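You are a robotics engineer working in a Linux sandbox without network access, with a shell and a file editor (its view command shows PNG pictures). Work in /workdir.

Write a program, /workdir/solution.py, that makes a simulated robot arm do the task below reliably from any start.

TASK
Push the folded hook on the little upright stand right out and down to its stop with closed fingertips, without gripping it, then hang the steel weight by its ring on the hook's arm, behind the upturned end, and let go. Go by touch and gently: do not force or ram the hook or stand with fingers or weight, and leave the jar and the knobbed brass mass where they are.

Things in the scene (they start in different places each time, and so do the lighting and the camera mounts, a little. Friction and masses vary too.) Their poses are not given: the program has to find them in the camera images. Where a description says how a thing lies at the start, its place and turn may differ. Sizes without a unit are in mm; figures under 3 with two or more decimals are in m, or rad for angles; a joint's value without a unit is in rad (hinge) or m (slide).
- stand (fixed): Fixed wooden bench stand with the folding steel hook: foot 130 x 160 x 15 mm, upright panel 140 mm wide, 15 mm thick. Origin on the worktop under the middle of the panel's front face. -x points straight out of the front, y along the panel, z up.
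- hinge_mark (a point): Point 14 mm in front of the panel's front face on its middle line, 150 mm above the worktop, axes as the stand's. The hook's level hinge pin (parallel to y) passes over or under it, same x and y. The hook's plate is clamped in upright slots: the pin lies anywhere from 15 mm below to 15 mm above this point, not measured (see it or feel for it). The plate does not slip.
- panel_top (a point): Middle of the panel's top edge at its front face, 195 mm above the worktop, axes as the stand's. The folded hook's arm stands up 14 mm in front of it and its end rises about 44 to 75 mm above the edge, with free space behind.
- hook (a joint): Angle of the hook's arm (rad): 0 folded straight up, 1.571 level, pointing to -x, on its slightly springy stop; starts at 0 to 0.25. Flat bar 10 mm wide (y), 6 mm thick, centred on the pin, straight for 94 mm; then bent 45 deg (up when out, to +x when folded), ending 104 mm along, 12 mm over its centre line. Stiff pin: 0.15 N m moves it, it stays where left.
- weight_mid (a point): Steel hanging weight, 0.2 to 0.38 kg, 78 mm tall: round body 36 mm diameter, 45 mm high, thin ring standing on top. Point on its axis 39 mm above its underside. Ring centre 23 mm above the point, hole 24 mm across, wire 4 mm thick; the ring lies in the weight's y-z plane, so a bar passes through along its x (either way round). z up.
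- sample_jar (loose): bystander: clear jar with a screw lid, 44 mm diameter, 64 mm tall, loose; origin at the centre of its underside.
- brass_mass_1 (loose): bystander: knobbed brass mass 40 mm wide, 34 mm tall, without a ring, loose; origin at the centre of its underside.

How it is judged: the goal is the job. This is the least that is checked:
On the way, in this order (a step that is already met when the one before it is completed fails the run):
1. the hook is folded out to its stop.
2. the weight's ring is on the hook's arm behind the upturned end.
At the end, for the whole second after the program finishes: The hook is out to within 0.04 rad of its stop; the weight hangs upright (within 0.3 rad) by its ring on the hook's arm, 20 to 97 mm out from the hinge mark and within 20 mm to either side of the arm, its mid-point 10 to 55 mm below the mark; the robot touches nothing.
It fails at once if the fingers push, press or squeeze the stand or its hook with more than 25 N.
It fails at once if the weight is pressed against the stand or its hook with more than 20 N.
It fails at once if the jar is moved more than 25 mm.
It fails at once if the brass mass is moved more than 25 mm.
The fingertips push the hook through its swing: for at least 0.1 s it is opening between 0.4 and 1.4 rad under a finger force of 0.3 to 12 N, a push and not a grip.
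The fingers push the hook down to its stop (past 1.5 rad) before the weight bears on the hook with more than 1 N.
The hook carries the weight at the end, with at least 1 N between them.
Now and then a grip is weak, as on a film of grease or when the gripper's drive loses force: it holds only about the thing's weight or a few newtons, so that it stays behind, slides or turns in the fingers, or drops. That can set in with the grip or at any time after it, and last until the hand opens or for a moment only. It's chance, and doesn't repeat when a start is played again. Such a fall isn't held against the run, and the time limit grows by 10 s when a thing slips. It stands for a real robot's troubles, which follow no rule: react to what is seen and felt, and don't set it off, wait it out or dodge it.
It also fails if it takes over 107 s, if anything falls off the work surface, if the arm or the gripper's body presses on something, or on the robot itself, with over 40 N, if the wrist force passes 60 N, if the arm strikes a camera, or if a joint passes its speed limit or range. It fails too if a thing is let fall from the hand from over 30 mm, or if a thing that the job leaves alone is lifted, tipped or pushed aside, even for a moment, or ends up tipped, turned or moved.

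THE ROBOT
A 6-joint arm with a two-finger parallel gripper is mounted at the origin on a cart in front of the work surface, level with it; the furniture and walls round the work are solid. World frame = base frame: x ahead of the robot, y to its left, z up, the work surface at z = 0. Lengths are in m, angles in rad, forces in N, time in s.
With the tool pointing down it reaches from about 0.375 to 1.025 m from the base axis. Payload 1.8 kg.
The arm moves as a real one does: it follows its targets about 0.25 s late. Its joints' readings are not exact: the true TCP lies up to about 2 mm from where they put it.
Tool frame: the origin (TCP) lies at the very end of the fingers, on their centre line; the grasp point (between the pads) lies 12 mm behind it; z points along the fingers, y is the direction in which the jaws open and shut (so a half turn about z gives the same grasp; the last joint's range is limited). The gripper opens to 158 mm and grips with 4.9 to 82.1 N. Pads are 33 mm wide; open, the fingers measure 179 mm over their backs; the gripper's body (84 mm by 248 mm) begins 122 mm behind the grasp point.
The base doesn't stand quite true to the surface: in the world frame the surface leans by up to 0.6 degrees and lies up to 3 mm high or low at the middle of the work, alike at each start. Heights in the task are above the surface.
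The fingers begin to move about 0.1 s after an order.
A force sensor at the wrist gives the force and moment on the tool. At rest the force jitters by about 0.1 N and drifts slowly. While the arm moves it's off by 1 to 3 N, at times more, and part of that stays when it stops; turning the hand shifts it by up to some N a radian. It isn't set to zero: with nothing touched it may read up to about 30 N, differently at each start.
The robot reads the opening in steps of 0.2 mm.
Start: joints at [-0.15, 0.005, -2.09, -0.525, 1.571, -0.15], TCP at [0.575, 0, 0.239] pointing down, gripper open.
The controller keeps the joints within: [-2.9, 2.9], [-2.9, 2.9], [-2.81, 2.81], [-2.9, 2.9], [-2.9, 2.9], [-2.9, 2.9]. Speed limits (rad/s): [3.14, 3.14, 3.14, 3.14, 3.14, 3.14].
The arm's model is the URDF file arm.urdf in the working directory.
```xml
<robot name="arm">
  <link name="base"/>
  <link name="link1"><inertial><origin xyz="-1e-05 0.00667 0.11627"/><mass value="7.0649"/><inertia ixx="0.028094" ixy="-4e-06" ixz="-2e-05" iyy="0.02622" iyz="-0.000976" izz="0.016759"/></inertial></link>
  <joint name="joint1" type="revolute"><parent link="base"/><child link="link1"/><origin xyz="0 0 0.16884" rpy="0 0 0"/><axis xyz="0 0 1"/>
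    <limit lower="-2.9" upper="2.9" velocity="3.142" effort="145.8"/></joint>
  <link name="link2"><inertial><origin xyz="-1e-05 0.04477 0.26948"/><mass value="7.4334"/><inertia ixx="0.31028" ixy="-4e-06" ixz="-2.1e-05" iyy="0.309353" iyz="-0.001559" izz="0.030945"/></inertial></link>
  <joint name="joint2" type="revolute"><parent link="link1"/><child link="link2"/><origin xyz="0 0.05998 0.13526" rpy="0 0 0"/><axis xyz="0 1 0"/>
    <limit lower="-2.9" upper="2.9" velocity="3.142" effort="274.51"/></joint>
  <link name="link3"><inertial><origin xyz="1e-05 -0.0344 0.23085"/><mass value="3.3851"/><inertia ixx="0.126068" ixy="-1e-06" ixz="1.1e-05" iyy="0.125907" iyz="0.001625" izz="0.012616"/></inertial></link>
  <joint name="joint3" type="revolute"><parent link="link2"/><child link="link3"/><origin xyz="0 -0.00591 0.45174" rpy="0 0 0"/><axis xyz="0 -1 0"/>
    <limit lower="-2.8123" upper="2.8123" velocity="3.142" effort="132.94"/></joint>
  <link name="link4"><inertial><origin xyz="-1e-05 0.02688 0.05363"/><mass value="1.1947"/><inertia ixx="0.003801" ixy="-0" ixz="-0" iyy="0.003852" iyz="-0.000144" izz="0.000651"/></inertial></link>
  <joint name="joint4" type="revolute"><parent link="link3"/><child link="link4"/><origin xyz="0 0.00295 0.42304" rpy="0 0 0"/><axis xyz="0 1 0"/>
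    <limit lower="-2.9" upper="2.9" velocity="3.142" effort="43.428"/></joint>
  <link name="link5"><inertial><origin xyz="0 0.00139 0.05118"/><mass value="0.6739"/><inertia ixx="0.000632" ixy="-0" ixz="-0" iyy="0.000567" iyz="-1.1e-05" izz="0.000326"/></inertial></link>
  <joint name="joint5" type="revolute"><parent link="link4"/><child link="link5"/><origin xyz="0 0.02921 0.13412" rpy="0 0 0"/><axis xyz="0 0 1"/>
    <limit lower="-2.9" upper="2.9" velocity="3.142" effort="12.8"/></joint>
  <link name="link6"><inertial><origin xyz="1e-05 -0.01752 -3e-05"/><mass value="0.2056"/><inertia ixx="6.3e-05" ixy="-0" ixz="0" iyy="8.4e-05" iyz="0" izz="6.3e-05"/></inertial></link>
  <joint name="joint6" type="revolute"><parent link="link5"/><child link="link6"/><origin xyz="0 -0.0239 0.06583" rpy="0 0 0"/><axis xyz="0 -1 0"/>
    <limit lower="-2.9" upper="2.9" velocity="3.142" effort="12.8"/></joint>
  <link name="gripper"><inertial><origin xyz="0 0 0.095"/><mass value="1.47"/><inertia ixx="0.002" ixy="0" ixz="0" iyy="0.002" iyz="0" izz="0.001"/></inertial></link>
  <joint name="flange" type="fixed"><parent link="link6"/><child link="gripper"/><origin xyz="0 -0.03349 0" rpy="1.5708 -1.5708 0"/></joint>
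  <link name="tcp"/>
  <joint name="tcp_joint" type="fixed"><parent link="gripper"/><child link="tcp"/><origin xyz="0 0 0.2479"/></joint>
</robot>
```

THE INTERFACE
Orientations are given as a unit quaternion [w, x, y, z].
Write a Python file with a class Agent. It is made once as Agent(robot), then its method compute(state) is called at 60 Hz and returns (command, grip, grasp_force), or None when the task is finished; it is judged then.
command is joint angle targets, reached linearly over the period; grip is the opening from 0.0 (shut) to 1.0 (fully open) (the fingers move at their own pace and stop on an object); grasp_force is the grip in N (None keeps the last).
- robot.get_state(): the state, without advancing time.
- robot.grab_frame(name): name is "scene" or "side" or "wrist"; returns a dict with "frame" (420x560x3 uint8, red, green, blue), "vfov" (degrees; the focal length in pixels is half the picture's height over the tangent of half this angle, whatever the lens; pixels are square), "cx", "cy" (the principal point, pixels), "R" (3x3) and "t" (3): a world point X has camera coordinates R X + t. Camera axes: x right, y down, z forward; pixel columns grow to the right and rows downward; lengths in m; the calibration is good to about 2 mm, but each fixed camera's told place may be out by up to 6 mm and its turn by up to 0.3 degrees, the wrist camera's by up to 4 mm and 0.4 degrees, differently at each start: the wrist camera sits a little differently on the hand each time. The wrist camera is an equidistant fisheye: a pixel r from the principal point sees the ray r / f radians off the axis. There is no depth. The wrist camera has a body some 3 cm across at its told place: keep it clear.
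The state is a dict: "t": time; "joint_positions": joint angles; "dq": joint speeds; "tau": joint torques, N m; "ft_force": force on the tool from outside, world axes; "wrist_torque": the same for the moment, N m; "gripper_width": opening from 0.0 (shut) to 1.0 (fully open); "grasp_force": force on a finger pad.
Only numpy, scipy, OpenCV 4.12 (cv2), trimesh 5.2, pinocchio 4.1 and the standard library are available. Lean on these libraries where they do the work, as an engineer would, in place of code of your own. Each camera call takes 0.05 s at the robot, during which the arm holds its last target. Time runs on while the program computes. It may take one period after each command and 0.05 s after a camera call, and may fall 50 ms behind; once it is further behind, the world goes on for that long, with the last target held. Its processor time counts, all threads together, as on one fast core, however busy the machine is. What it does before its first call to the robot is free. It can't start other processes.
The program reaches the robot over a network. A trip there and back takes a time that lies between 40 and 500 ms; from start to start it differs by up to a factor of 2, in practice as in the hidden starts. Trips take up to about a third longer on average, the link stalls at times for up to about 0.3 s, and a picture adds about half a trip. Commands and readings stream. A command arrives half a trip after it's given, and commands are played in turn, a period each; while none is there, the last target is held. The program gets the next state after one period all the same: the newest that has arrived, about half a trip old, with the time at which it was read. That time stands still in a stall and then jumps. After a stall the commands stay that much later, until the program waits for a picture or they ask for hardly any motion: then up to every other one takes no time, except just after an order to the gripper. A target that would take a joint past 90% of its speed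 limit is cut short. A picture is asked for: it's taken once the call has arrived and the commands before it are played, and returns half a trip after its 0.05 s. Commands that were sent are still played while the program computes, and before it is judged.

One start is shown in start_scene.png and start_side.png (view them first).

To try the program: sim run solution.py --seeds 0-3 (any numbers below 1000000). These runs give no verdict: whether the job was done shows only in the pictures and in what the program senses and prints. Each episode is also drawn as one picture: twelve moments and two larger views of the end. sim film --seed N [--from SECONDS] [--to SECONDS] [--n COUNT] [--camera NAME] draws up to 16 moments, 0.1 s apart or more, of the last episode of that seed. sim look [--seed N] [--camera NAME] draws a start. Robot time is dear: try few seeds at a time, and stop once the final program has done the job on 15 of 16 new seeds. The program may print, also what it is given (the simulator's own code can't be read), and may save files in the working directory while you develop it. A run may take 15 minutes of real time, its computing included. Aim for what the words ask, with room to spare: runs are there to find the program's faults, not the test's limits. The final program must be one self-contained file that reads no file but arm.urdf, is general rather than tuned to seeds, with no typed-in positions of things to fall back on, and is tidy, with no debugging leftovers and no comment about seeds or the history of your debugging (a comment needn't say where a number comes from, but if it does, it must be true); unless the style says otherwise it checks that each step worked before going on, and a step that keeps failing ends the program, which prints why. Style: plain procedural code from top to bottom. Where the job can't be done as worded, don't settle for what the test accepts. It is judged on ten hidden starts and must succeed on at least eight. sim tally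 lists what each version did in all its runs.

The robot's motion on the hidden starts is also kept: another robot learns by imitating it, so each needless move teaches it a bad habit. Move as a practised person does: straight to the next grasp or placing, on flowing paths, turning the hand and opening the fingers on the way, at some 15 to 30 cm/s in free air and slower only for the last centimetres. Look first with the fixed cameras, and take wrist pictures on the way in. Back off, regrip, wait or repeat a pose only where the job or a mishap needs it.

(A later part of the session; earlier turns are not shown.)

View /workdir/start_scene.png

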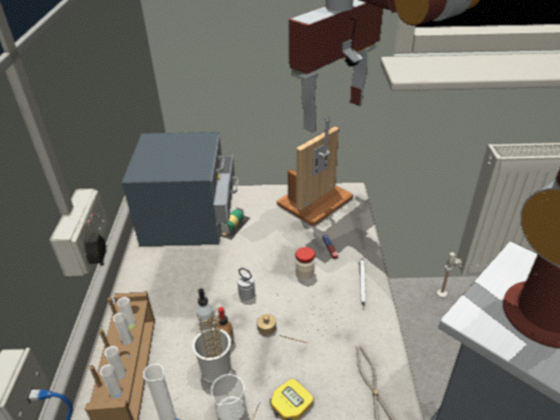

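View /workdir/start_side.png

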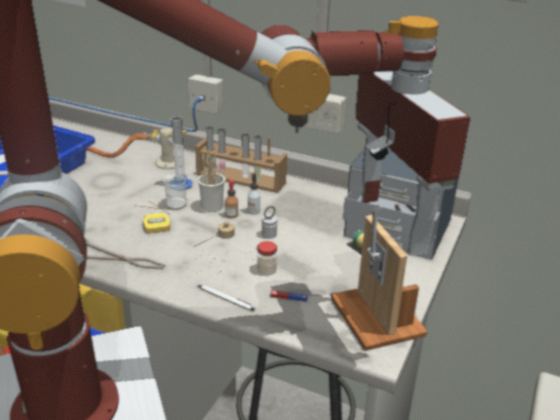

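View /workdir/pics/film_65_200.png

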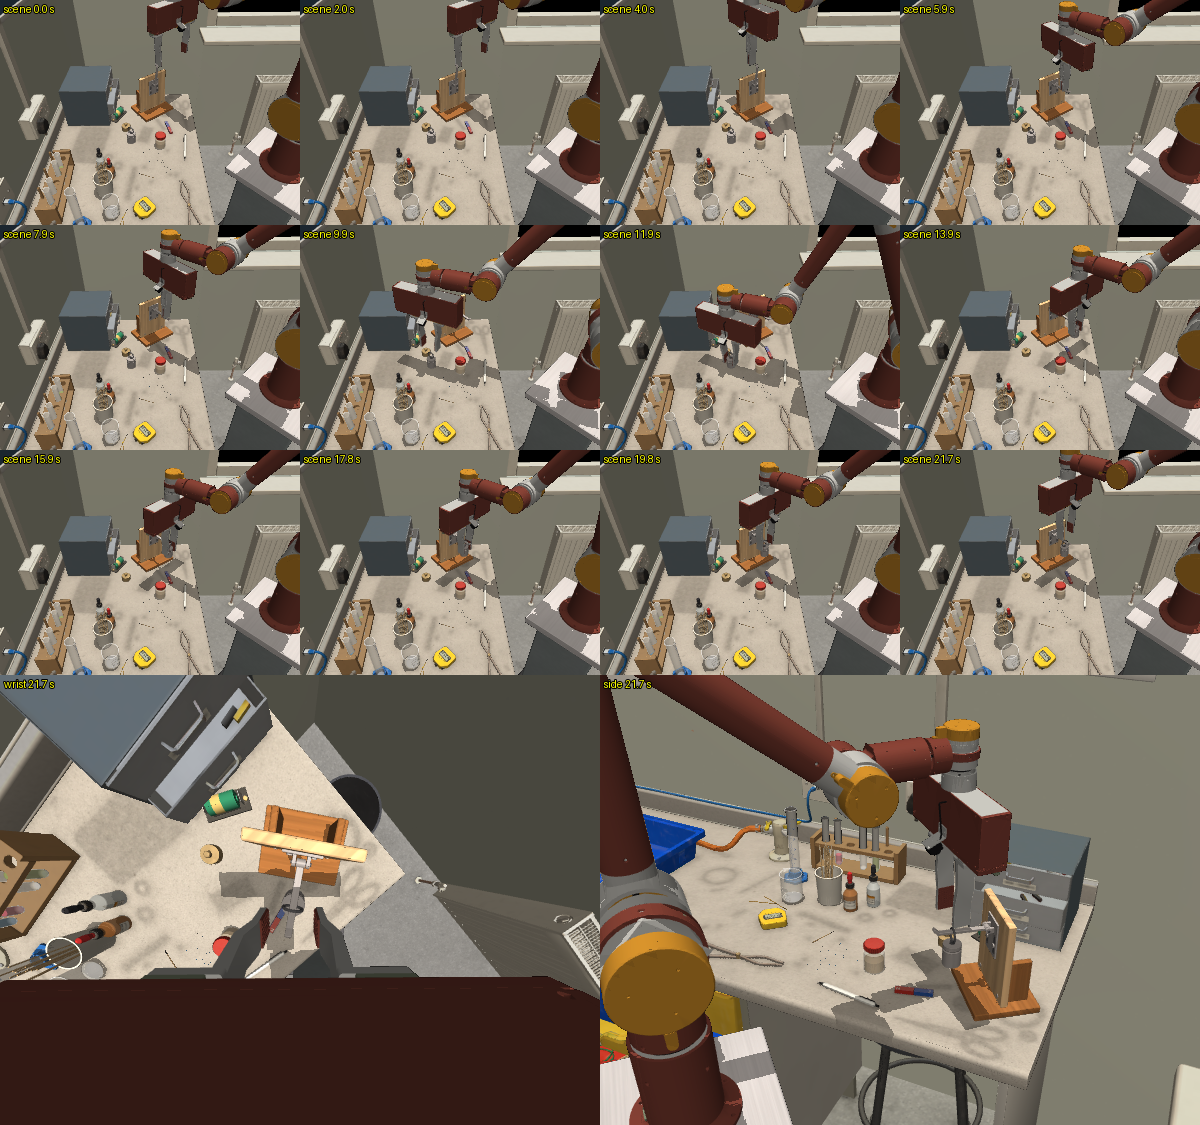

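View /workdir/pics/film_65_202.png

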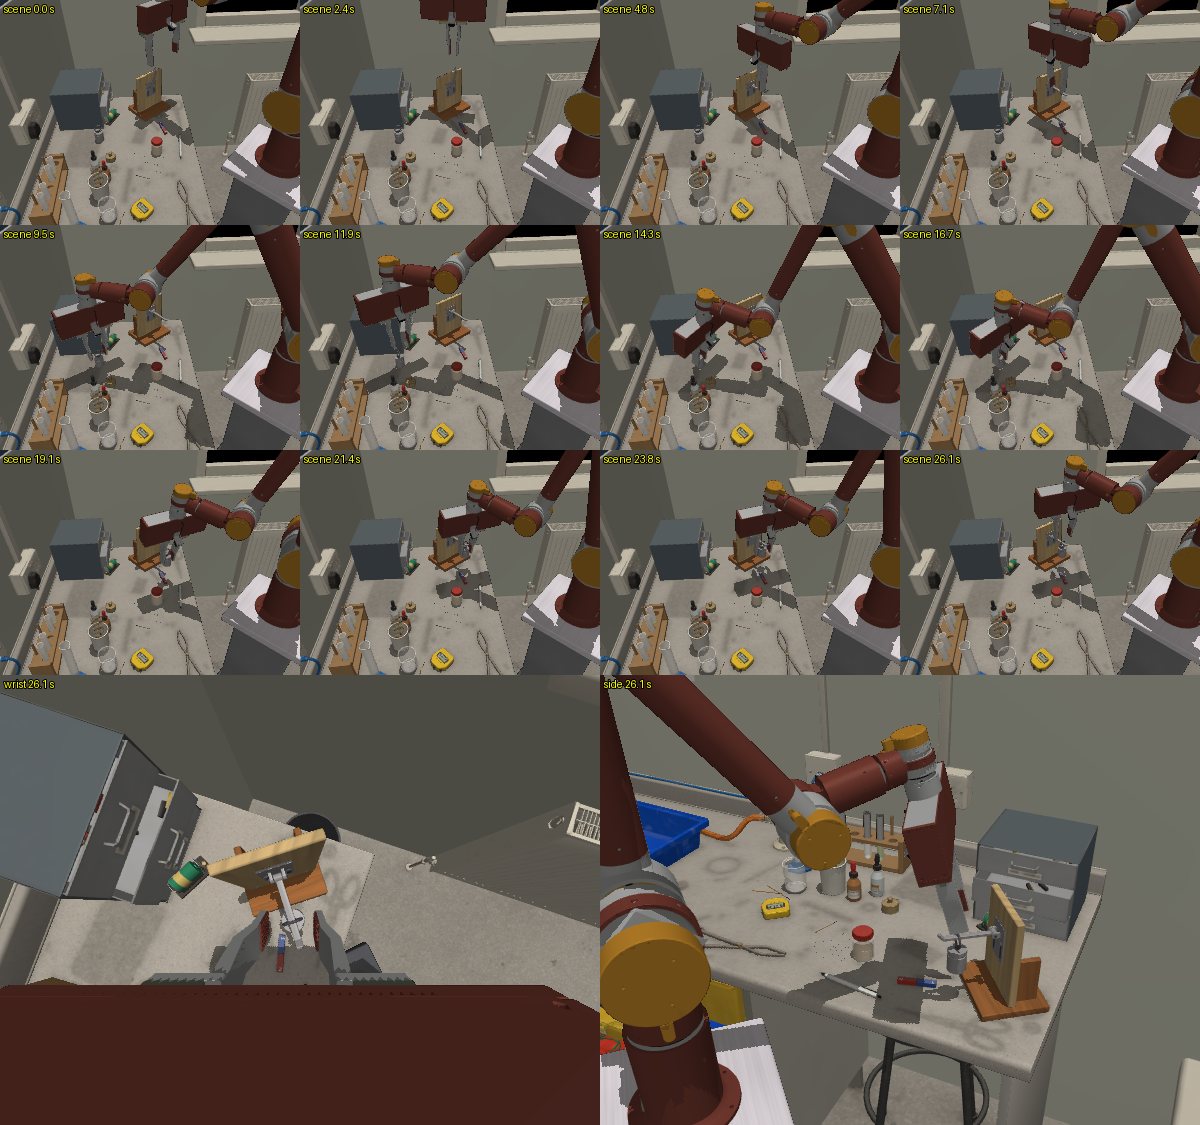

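```bash
cd /workdir && sim film --seed 202 --from 9.5 --to 18.5 --n 16 --camera side; sim film --seed 202 --from 9.5 --to 18.5 --n 16 --camera wrist
```

```text
picture: /workdir/pics/part_2_202.png
picture: /workdir/pics/part_3_202.png
```

View /workdir/pics/part_2_202.png

View /workdir/pics/part_3_202.png

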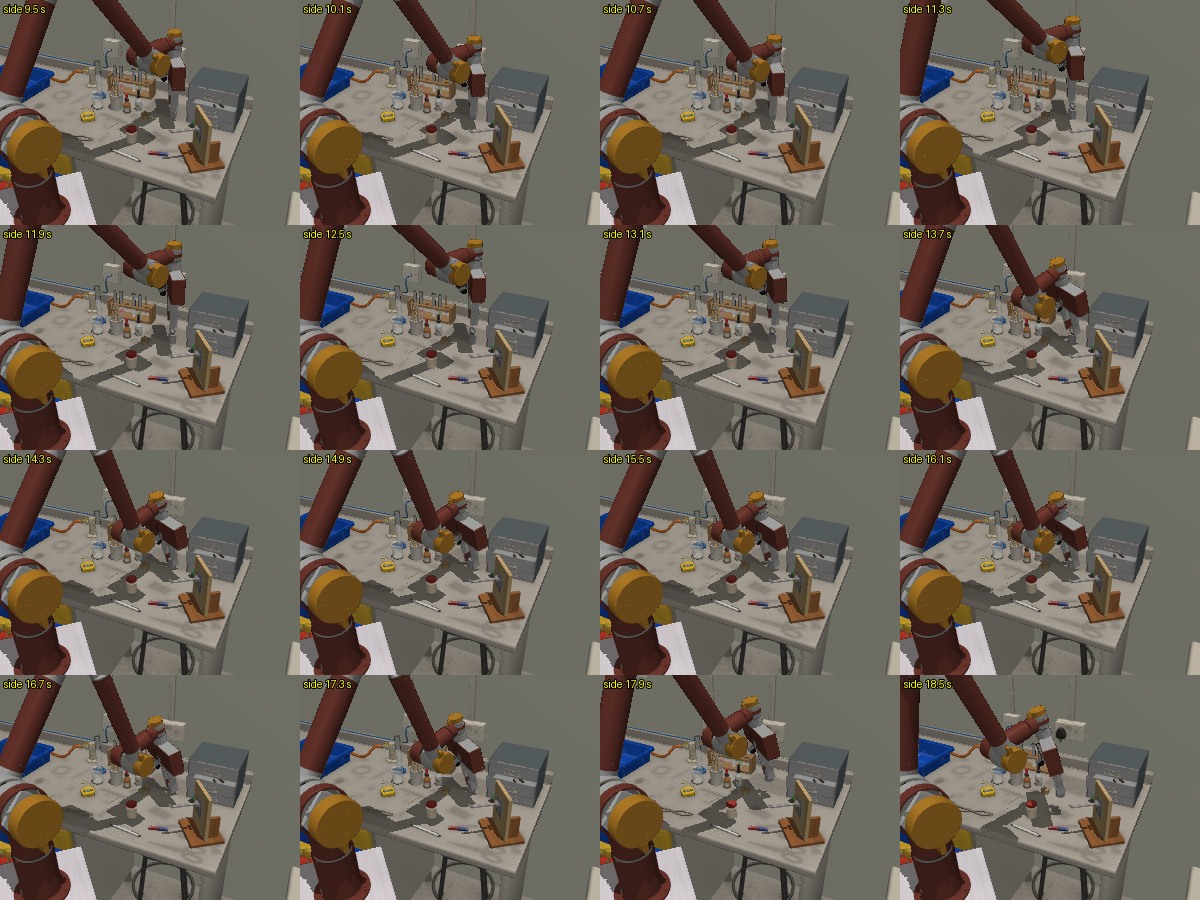

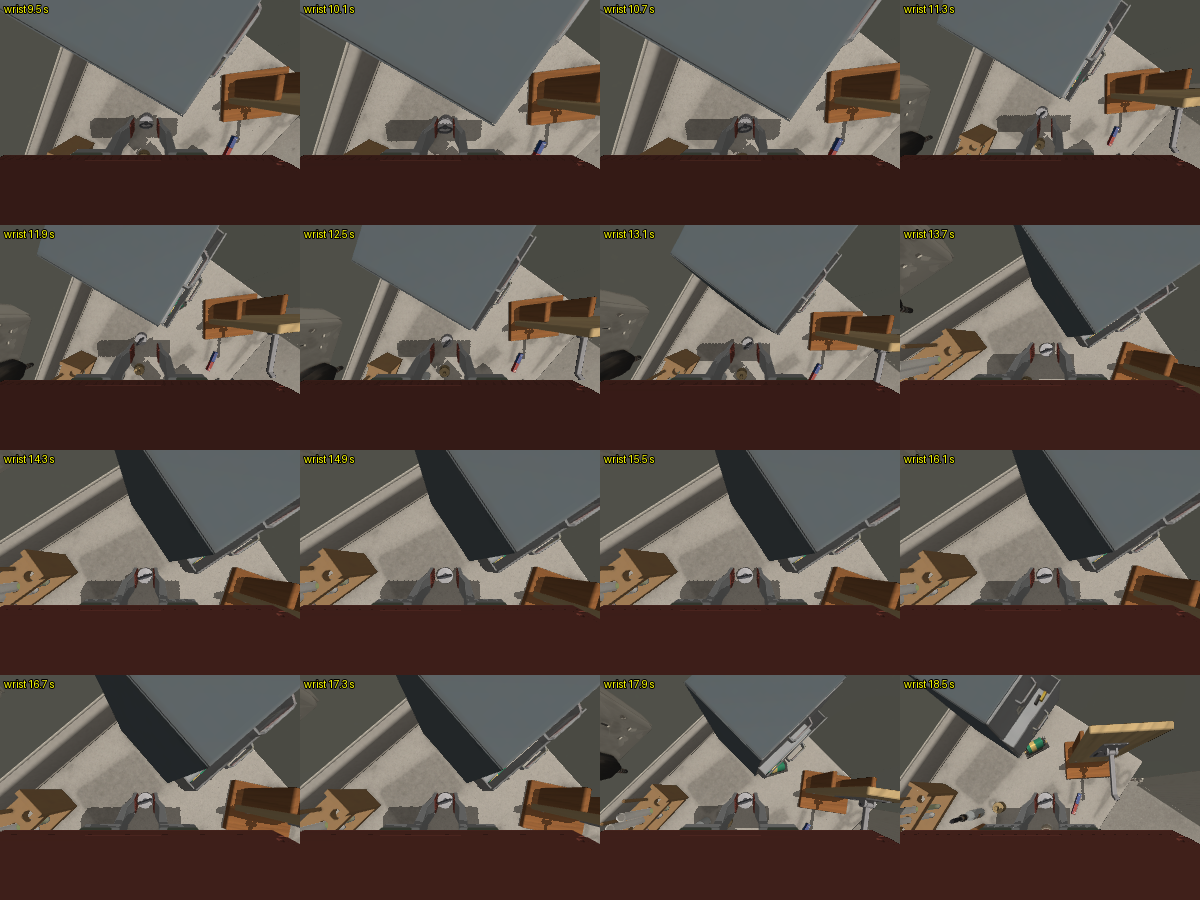

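```bash
cd /workdir && sim run solution.py --seeds 204-209
```

```text
seed 204: ran (20.93 s, 0.2 s of it while the program computed)
  peaks (forces smoothed over 0.04 s; joint_speed as a share of its limit): {'wrist_N': 8.82, 'joint_speed': 0.53}
  printed:
    The weight hangs on the hook.
seed 205: ran (20.62 s, 0.2 s of it while the program computed)
  peaks (forces smoothed over 0.04 s; joint_speed as a share of its limit): {'wrist_N': 7.78, 'joint_speed': 0.63}
  printed:
    The weight hangs on the hook.
seed 206: ran (19.72 s, 0.21 s of it while the program computed)
  peaks (forces smoothed over 0.04 s; joint_speed as a share of its limit): {'wrist_N': 6.85, 'joint_speed': 0.55}
  printed:
    The weight hangs on the hook.
seed 207: ran (19.26 s, 0.2 s of it while the program computed)
  peaks (forces smoothed over 0.04 s; joint_speed as a share of its limit): {'wrist_N': 7.09, 'joint_speed': 0.55}
  printed:
    The weight hangs on the hook.
seed 208: ran (30.24 s, 1.04 s of it while the program computed)
  peaks (forces smoothed over 0.04 s; joint_speed as a share of its limit): {'wrist_N': 7.36, 'joint_speed': 0.66}
  printed:
    The weight cannot be hung from this grip; moving it to a better place.
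    The weight hangs on the hook.
seed 209: ran (30.5 s, 1.38 s of it while the program computed)
  peaks (forces smoothed over 0.04 s; joint_speed as a share of its limit): {'wrist_N': 6.53, 'joint_speed': 0.72}
  printed:
    The weight cannot be hung from this grip; moving it to a better place.
    The weight hangs on the hook.
seed 204 drawn, picture: /workdir/pics/film_71_204.png
seed 205 drawn, picture: /workdir/pics/film_71_205.png
seed 206 drawn, picture: /workdir/pics/film_71_206.png
seed 207 drawn, picture: /workdir/pics/film_71_207.png
seed 208 drawn, picture: /workdir/pics/film_71_208.png
seed 209 drawn, picture: /workdir/pics/film_71_209.png
6 run
```

View /workdir/pics/film_71_208.png

View /workdir/pics/film_71_209.png

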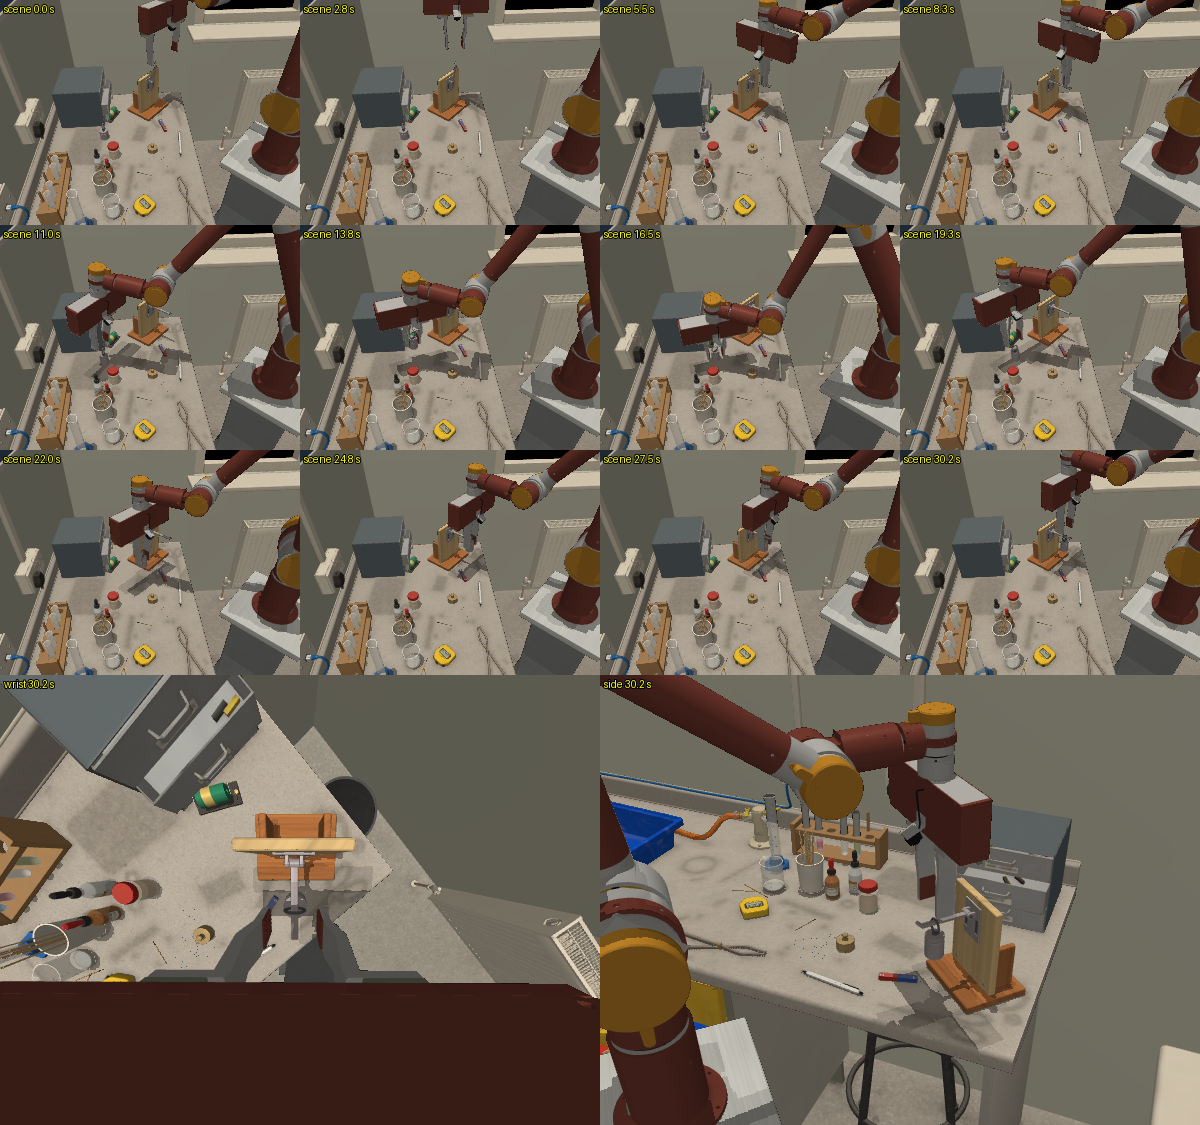

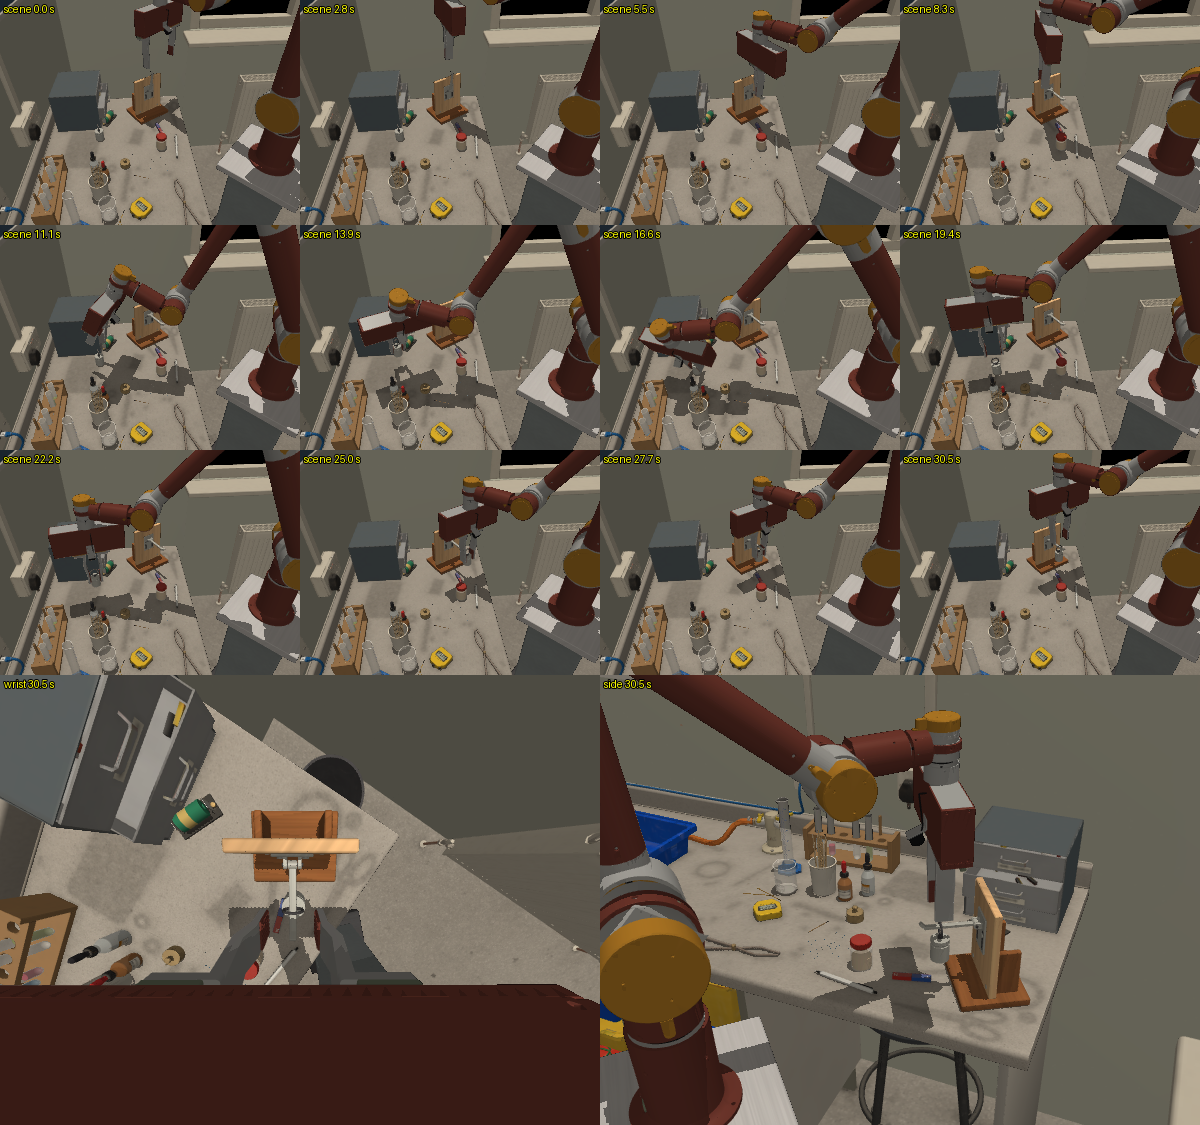

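```bash
cd /workdir && sim run solution.py --seeds 210-215
```

```text
seed 210: ran (19.07 s, 0.2 s of it while the program computed)
  peaks (forces smoothed over 0.04 s; joint_speed as a share of its limit): {'wrist_N': 6.32, 'joint_speed': 0.67}
  printed:
    The weight hangs on the hook.
seed 211: ran (21.04 s, 0.2 s of it while the program computed)
  peaks (forces smoothed over 0.04 s; joint_speed as a share of its limit): {'wrist_N': 8.08, 'joint_speed': 0.64}
  printed:
    The weight hangs on the hook.
seed 212: ran (21.12 s, 0.2 s of it while the program computed)
  peaks (forces smoothed over 0.04 s; joint_speed as a share of its limit): {'wrist_N': 7.33, 'joint_speed': 0.56}
  printed:
    The weight hangs on the hook.
seed 213: ran (20.12 s, 0.21 s of it while the program computed)
  peaks (forces smoothed over 0.04 s; joint_speed as a share of its limit): {'wrist_N': 8.12, 'joint_speed': 0.66}
  printed:
    The weight hangs on the hook.
seed 214: ran (21.66 s, 0.18 s of it while the program computed)
  peaks (forces smoothed over 0.04 s; joint_speed as a share of its limit): {'wrist_N': 7.71, 'joint_speed': 0.55}
  printed:
    The weight hangs on the hook.
seed 215: ran (21.22 s, 0.17 s of it while the program computed)
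  peaks (forces smoothed over 0.04 s; joint_speed as a share of its limit): {'wrist_N': 7.05, 'joint_speed': 0.58}
  printed:
    The weight hangs on the hook.
seed 210 drawn, picture: /workdir/pics/film_77_210.png
seed 211 drawn, picture: /workdir/pics/film_77_211.png
seed 212 drawn, picture: /workdir/pics/film_77_212.png
seed 213 drawn, picture: /workdir/pics/film_77_213.png
seed 214 drawn, picture: /workdir/pics/film_77_214.png
seed 215 drawn, picture: /workdir/pics/film_77_215.png
6 run
```

```bash
cd /workdir && python3 - <<'E'
import cv2,glob,numpy as np
A=[];B=[]
for s in range(200,216):
    im=cv2.imread(glob.glob(f'pics/film_*_{s}.png')[0])
    c=cv2.resize(im[850:1030,840:1060],(385,315),interpolation=cv2.INTER_CUBIC)
    cv2.putText(c,str(s),(4,20),0,0.7,(0,255,255),2);A.append(c)
    a=im[100:190,70:200];b=im[550:640,970:1100]
    d=cv2.resize(np.hstack([a,b]),None,fx=1.9,fy=1.9,interpolation=cv2.INTER_CUBIC)
    cv2.putText(d,str(s),(4,20),0,0.6,(0,255,255),2);B.append(d)
cv2.imwrite('v.png',np.vstack([np.hstack(A[i:i+4]) for i in range(0,16,4)]))
B+= [0*B[0]]*2
cv2.imwrite('v2.png',np.vstack([np.hstack(B[i:i+3]) for i in range(0,18,3)]))
E
sim tally | tail -30; grep -nE "log\(|keep\(|trace\(|seed|pickle" solution.py
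```

View /workdir/v.png

View /workdir/v2.png

```text
versions 1-6: 35 runs
version 7, xd.py: 3 runs, on seeds 0,6,8; peak wrist force 12 N, highest fall 71 mm, largest shift of a thing to be left alone 0 mm
version 8, xd.py: 3 runs, on seeds 6,8,12; peak wrist force 19 N, highest fall 62 mm, largest shift of a thing to be left alone 0 mm
version 9, xd.py: 1 runs, on seeds 12; peak wrist force 14 N, highest fall 62 mm, largest shift of a thing to be left alone 0 mm
version 10, xd.py: 1 runs, on seeds 13; peak wrist force 10 N, highest fall 0 mm, largest shift of a thing to be left alone 0 mm
version 11, xd.py: 2 runs, on seeds 10,14; peak wrist force 8 N, highest fall 0 mm, largest shift of a thing to be left alone 0 mm
version 12, xa.py: 1 runs, on seeds 10; peak wrist force 7 N, highest fall 0 mm, largest shift of a thing to be left alone 0 mm
version 13, xb.py: 1 runs, on seeds 13; peak wrist force 8 N, highest fall 0 mm, largest shift of a thing to be left alone 0 mm
version 14, solution.py: 8 runs, on seeds 100-107; peak wrist force 15 N, highest fall 0 mm, largest shift of a thing to be left alone 0 mm
version 15, x.py: 2 runs, on seeds 102,105; peak wrist force 16 N, highest fall 0 mm, largest shift of a thing to be left alone 0 mm
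version 16, x.py: 3 runs, on seeds 100,102,105; peak wrist force 12 N, highest fall 0 mm, largest shift of a thing to be left alone 0 mm
version 17, xd.py: 1 runs, on seeds 4; peak wrist force 8 N, highest fall 0 mm, largest shift of a thing to be left alone 0 mm
version 18, solution.py as it stands: 16 runs, on seeds 200-215; peak wrist force 9 N, highest fall 0 mm, largest shift of a thing to be left alone 0 mm
160:        light=light, red=np.log(r / b), green=np.log(g / b), tint=cv2.merge([r - g, g - b]),
446:        left, mid, right = (np.log(sample(view.light, project(view, wire + k * side), 1.0)) for k in (-1, 0, 1))
523:    parts = [(np.log(view.light), 0.03, lambda p: outline(p, 0), place),
```

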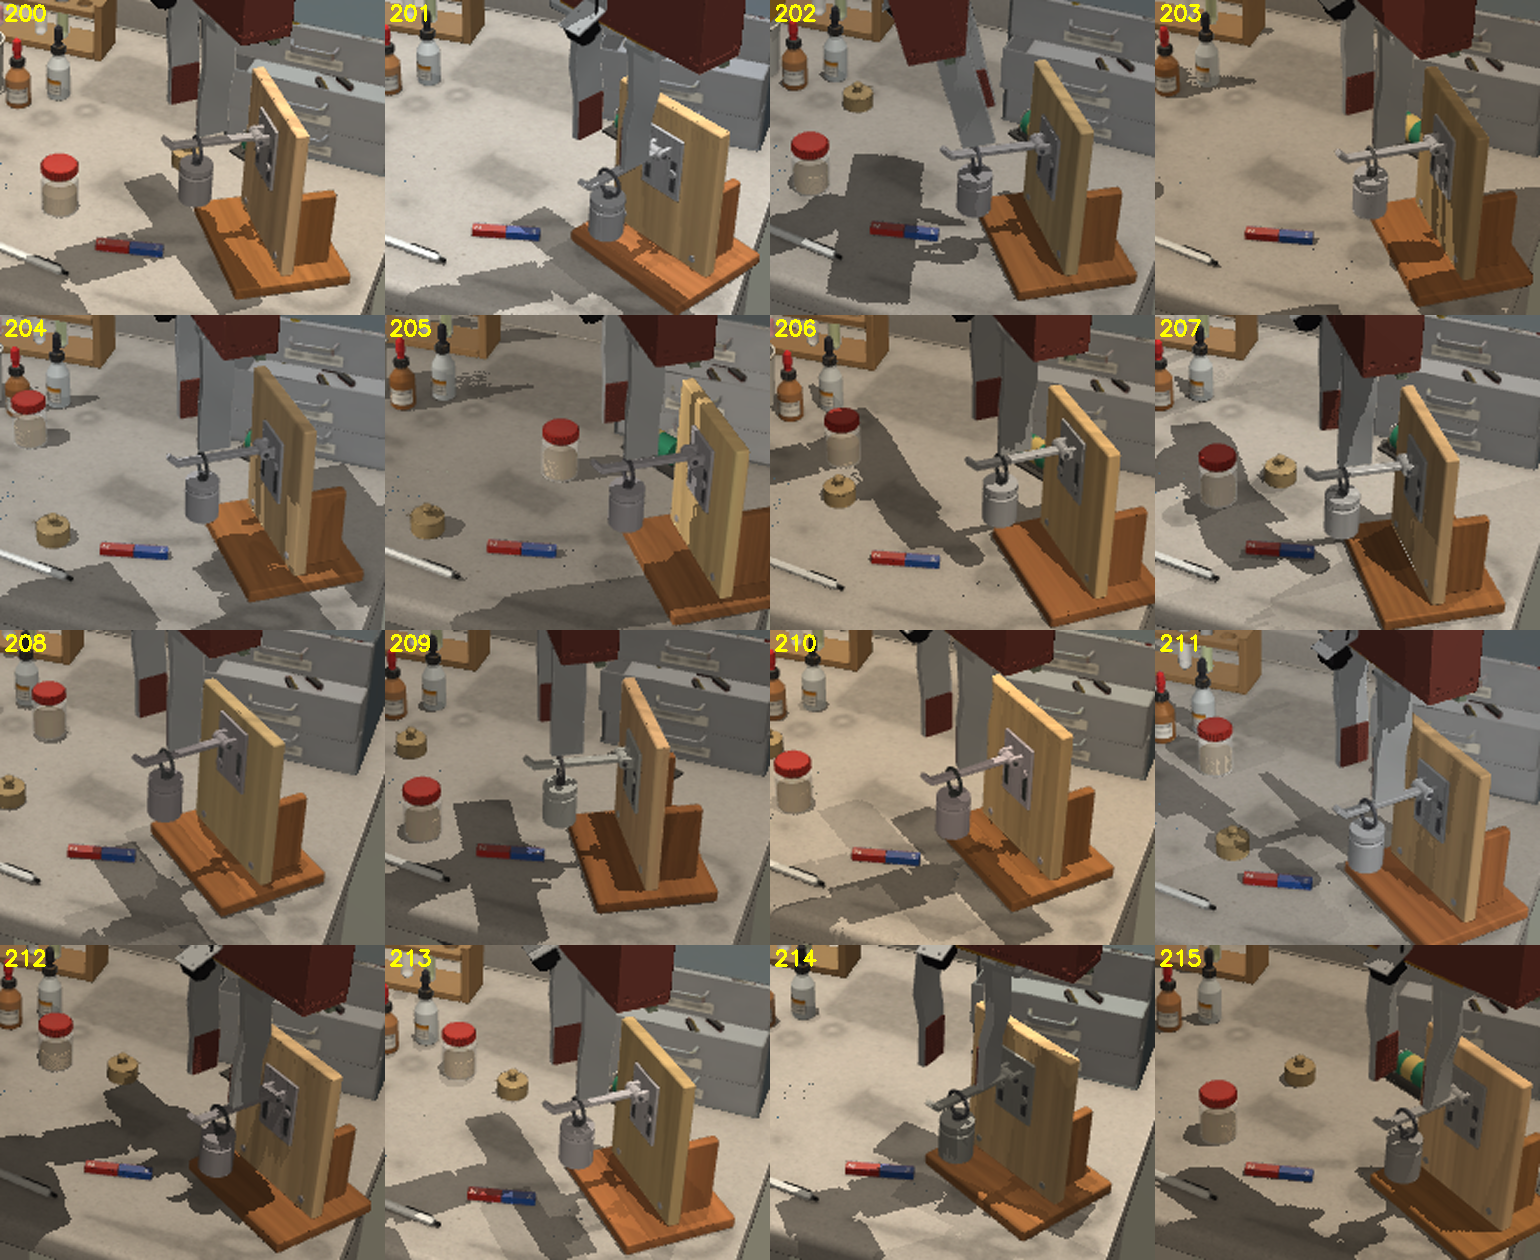

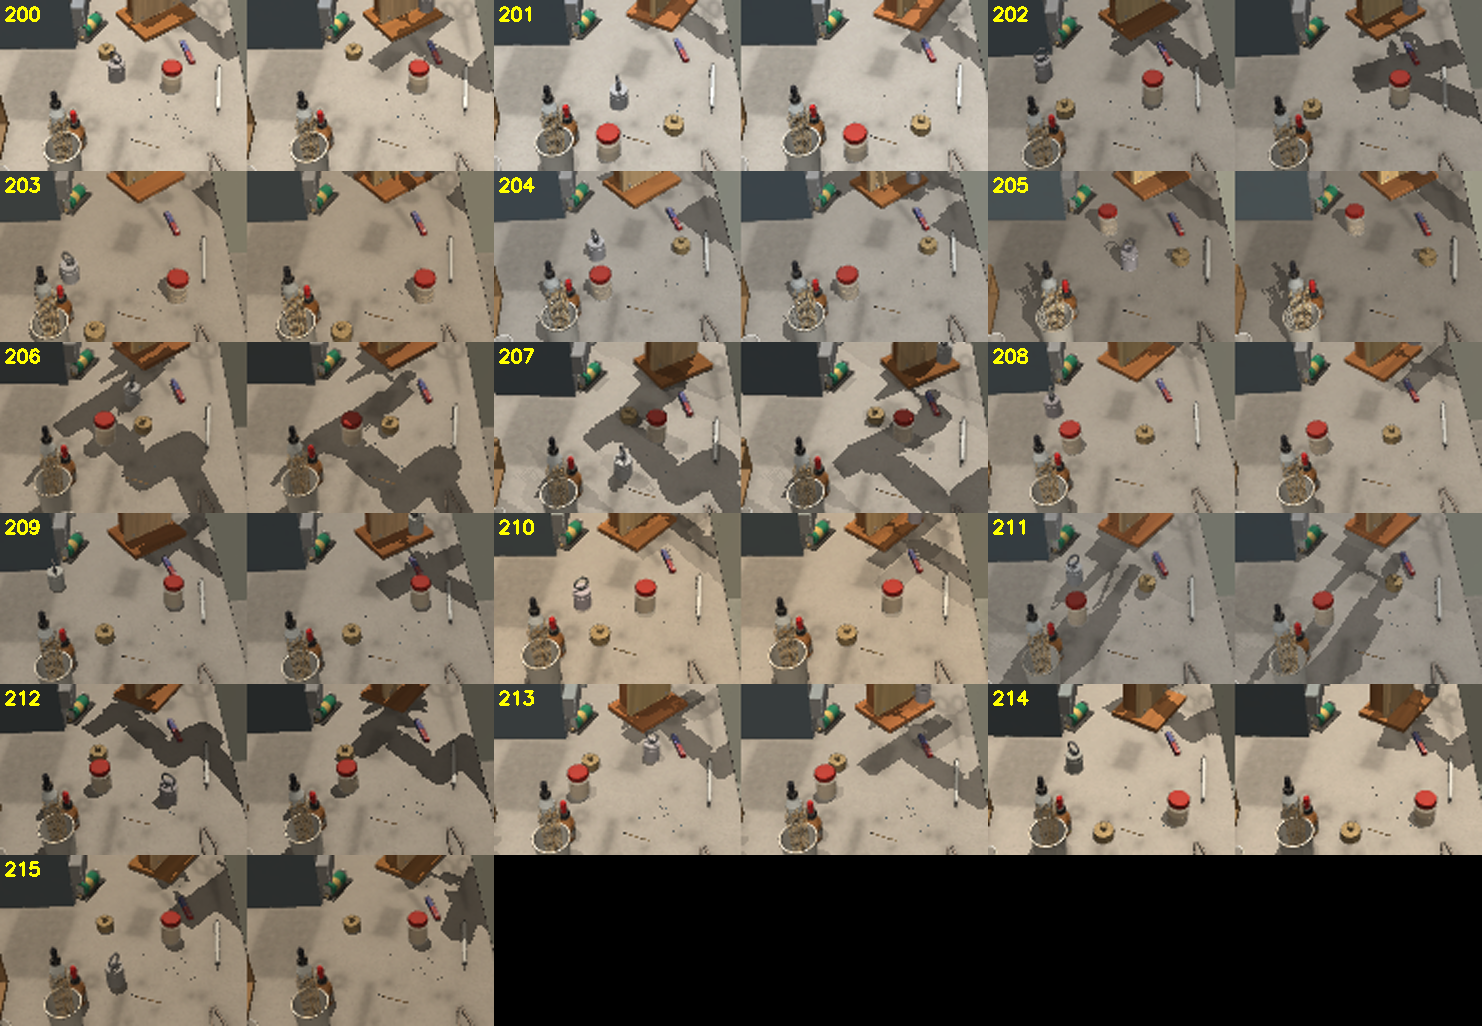

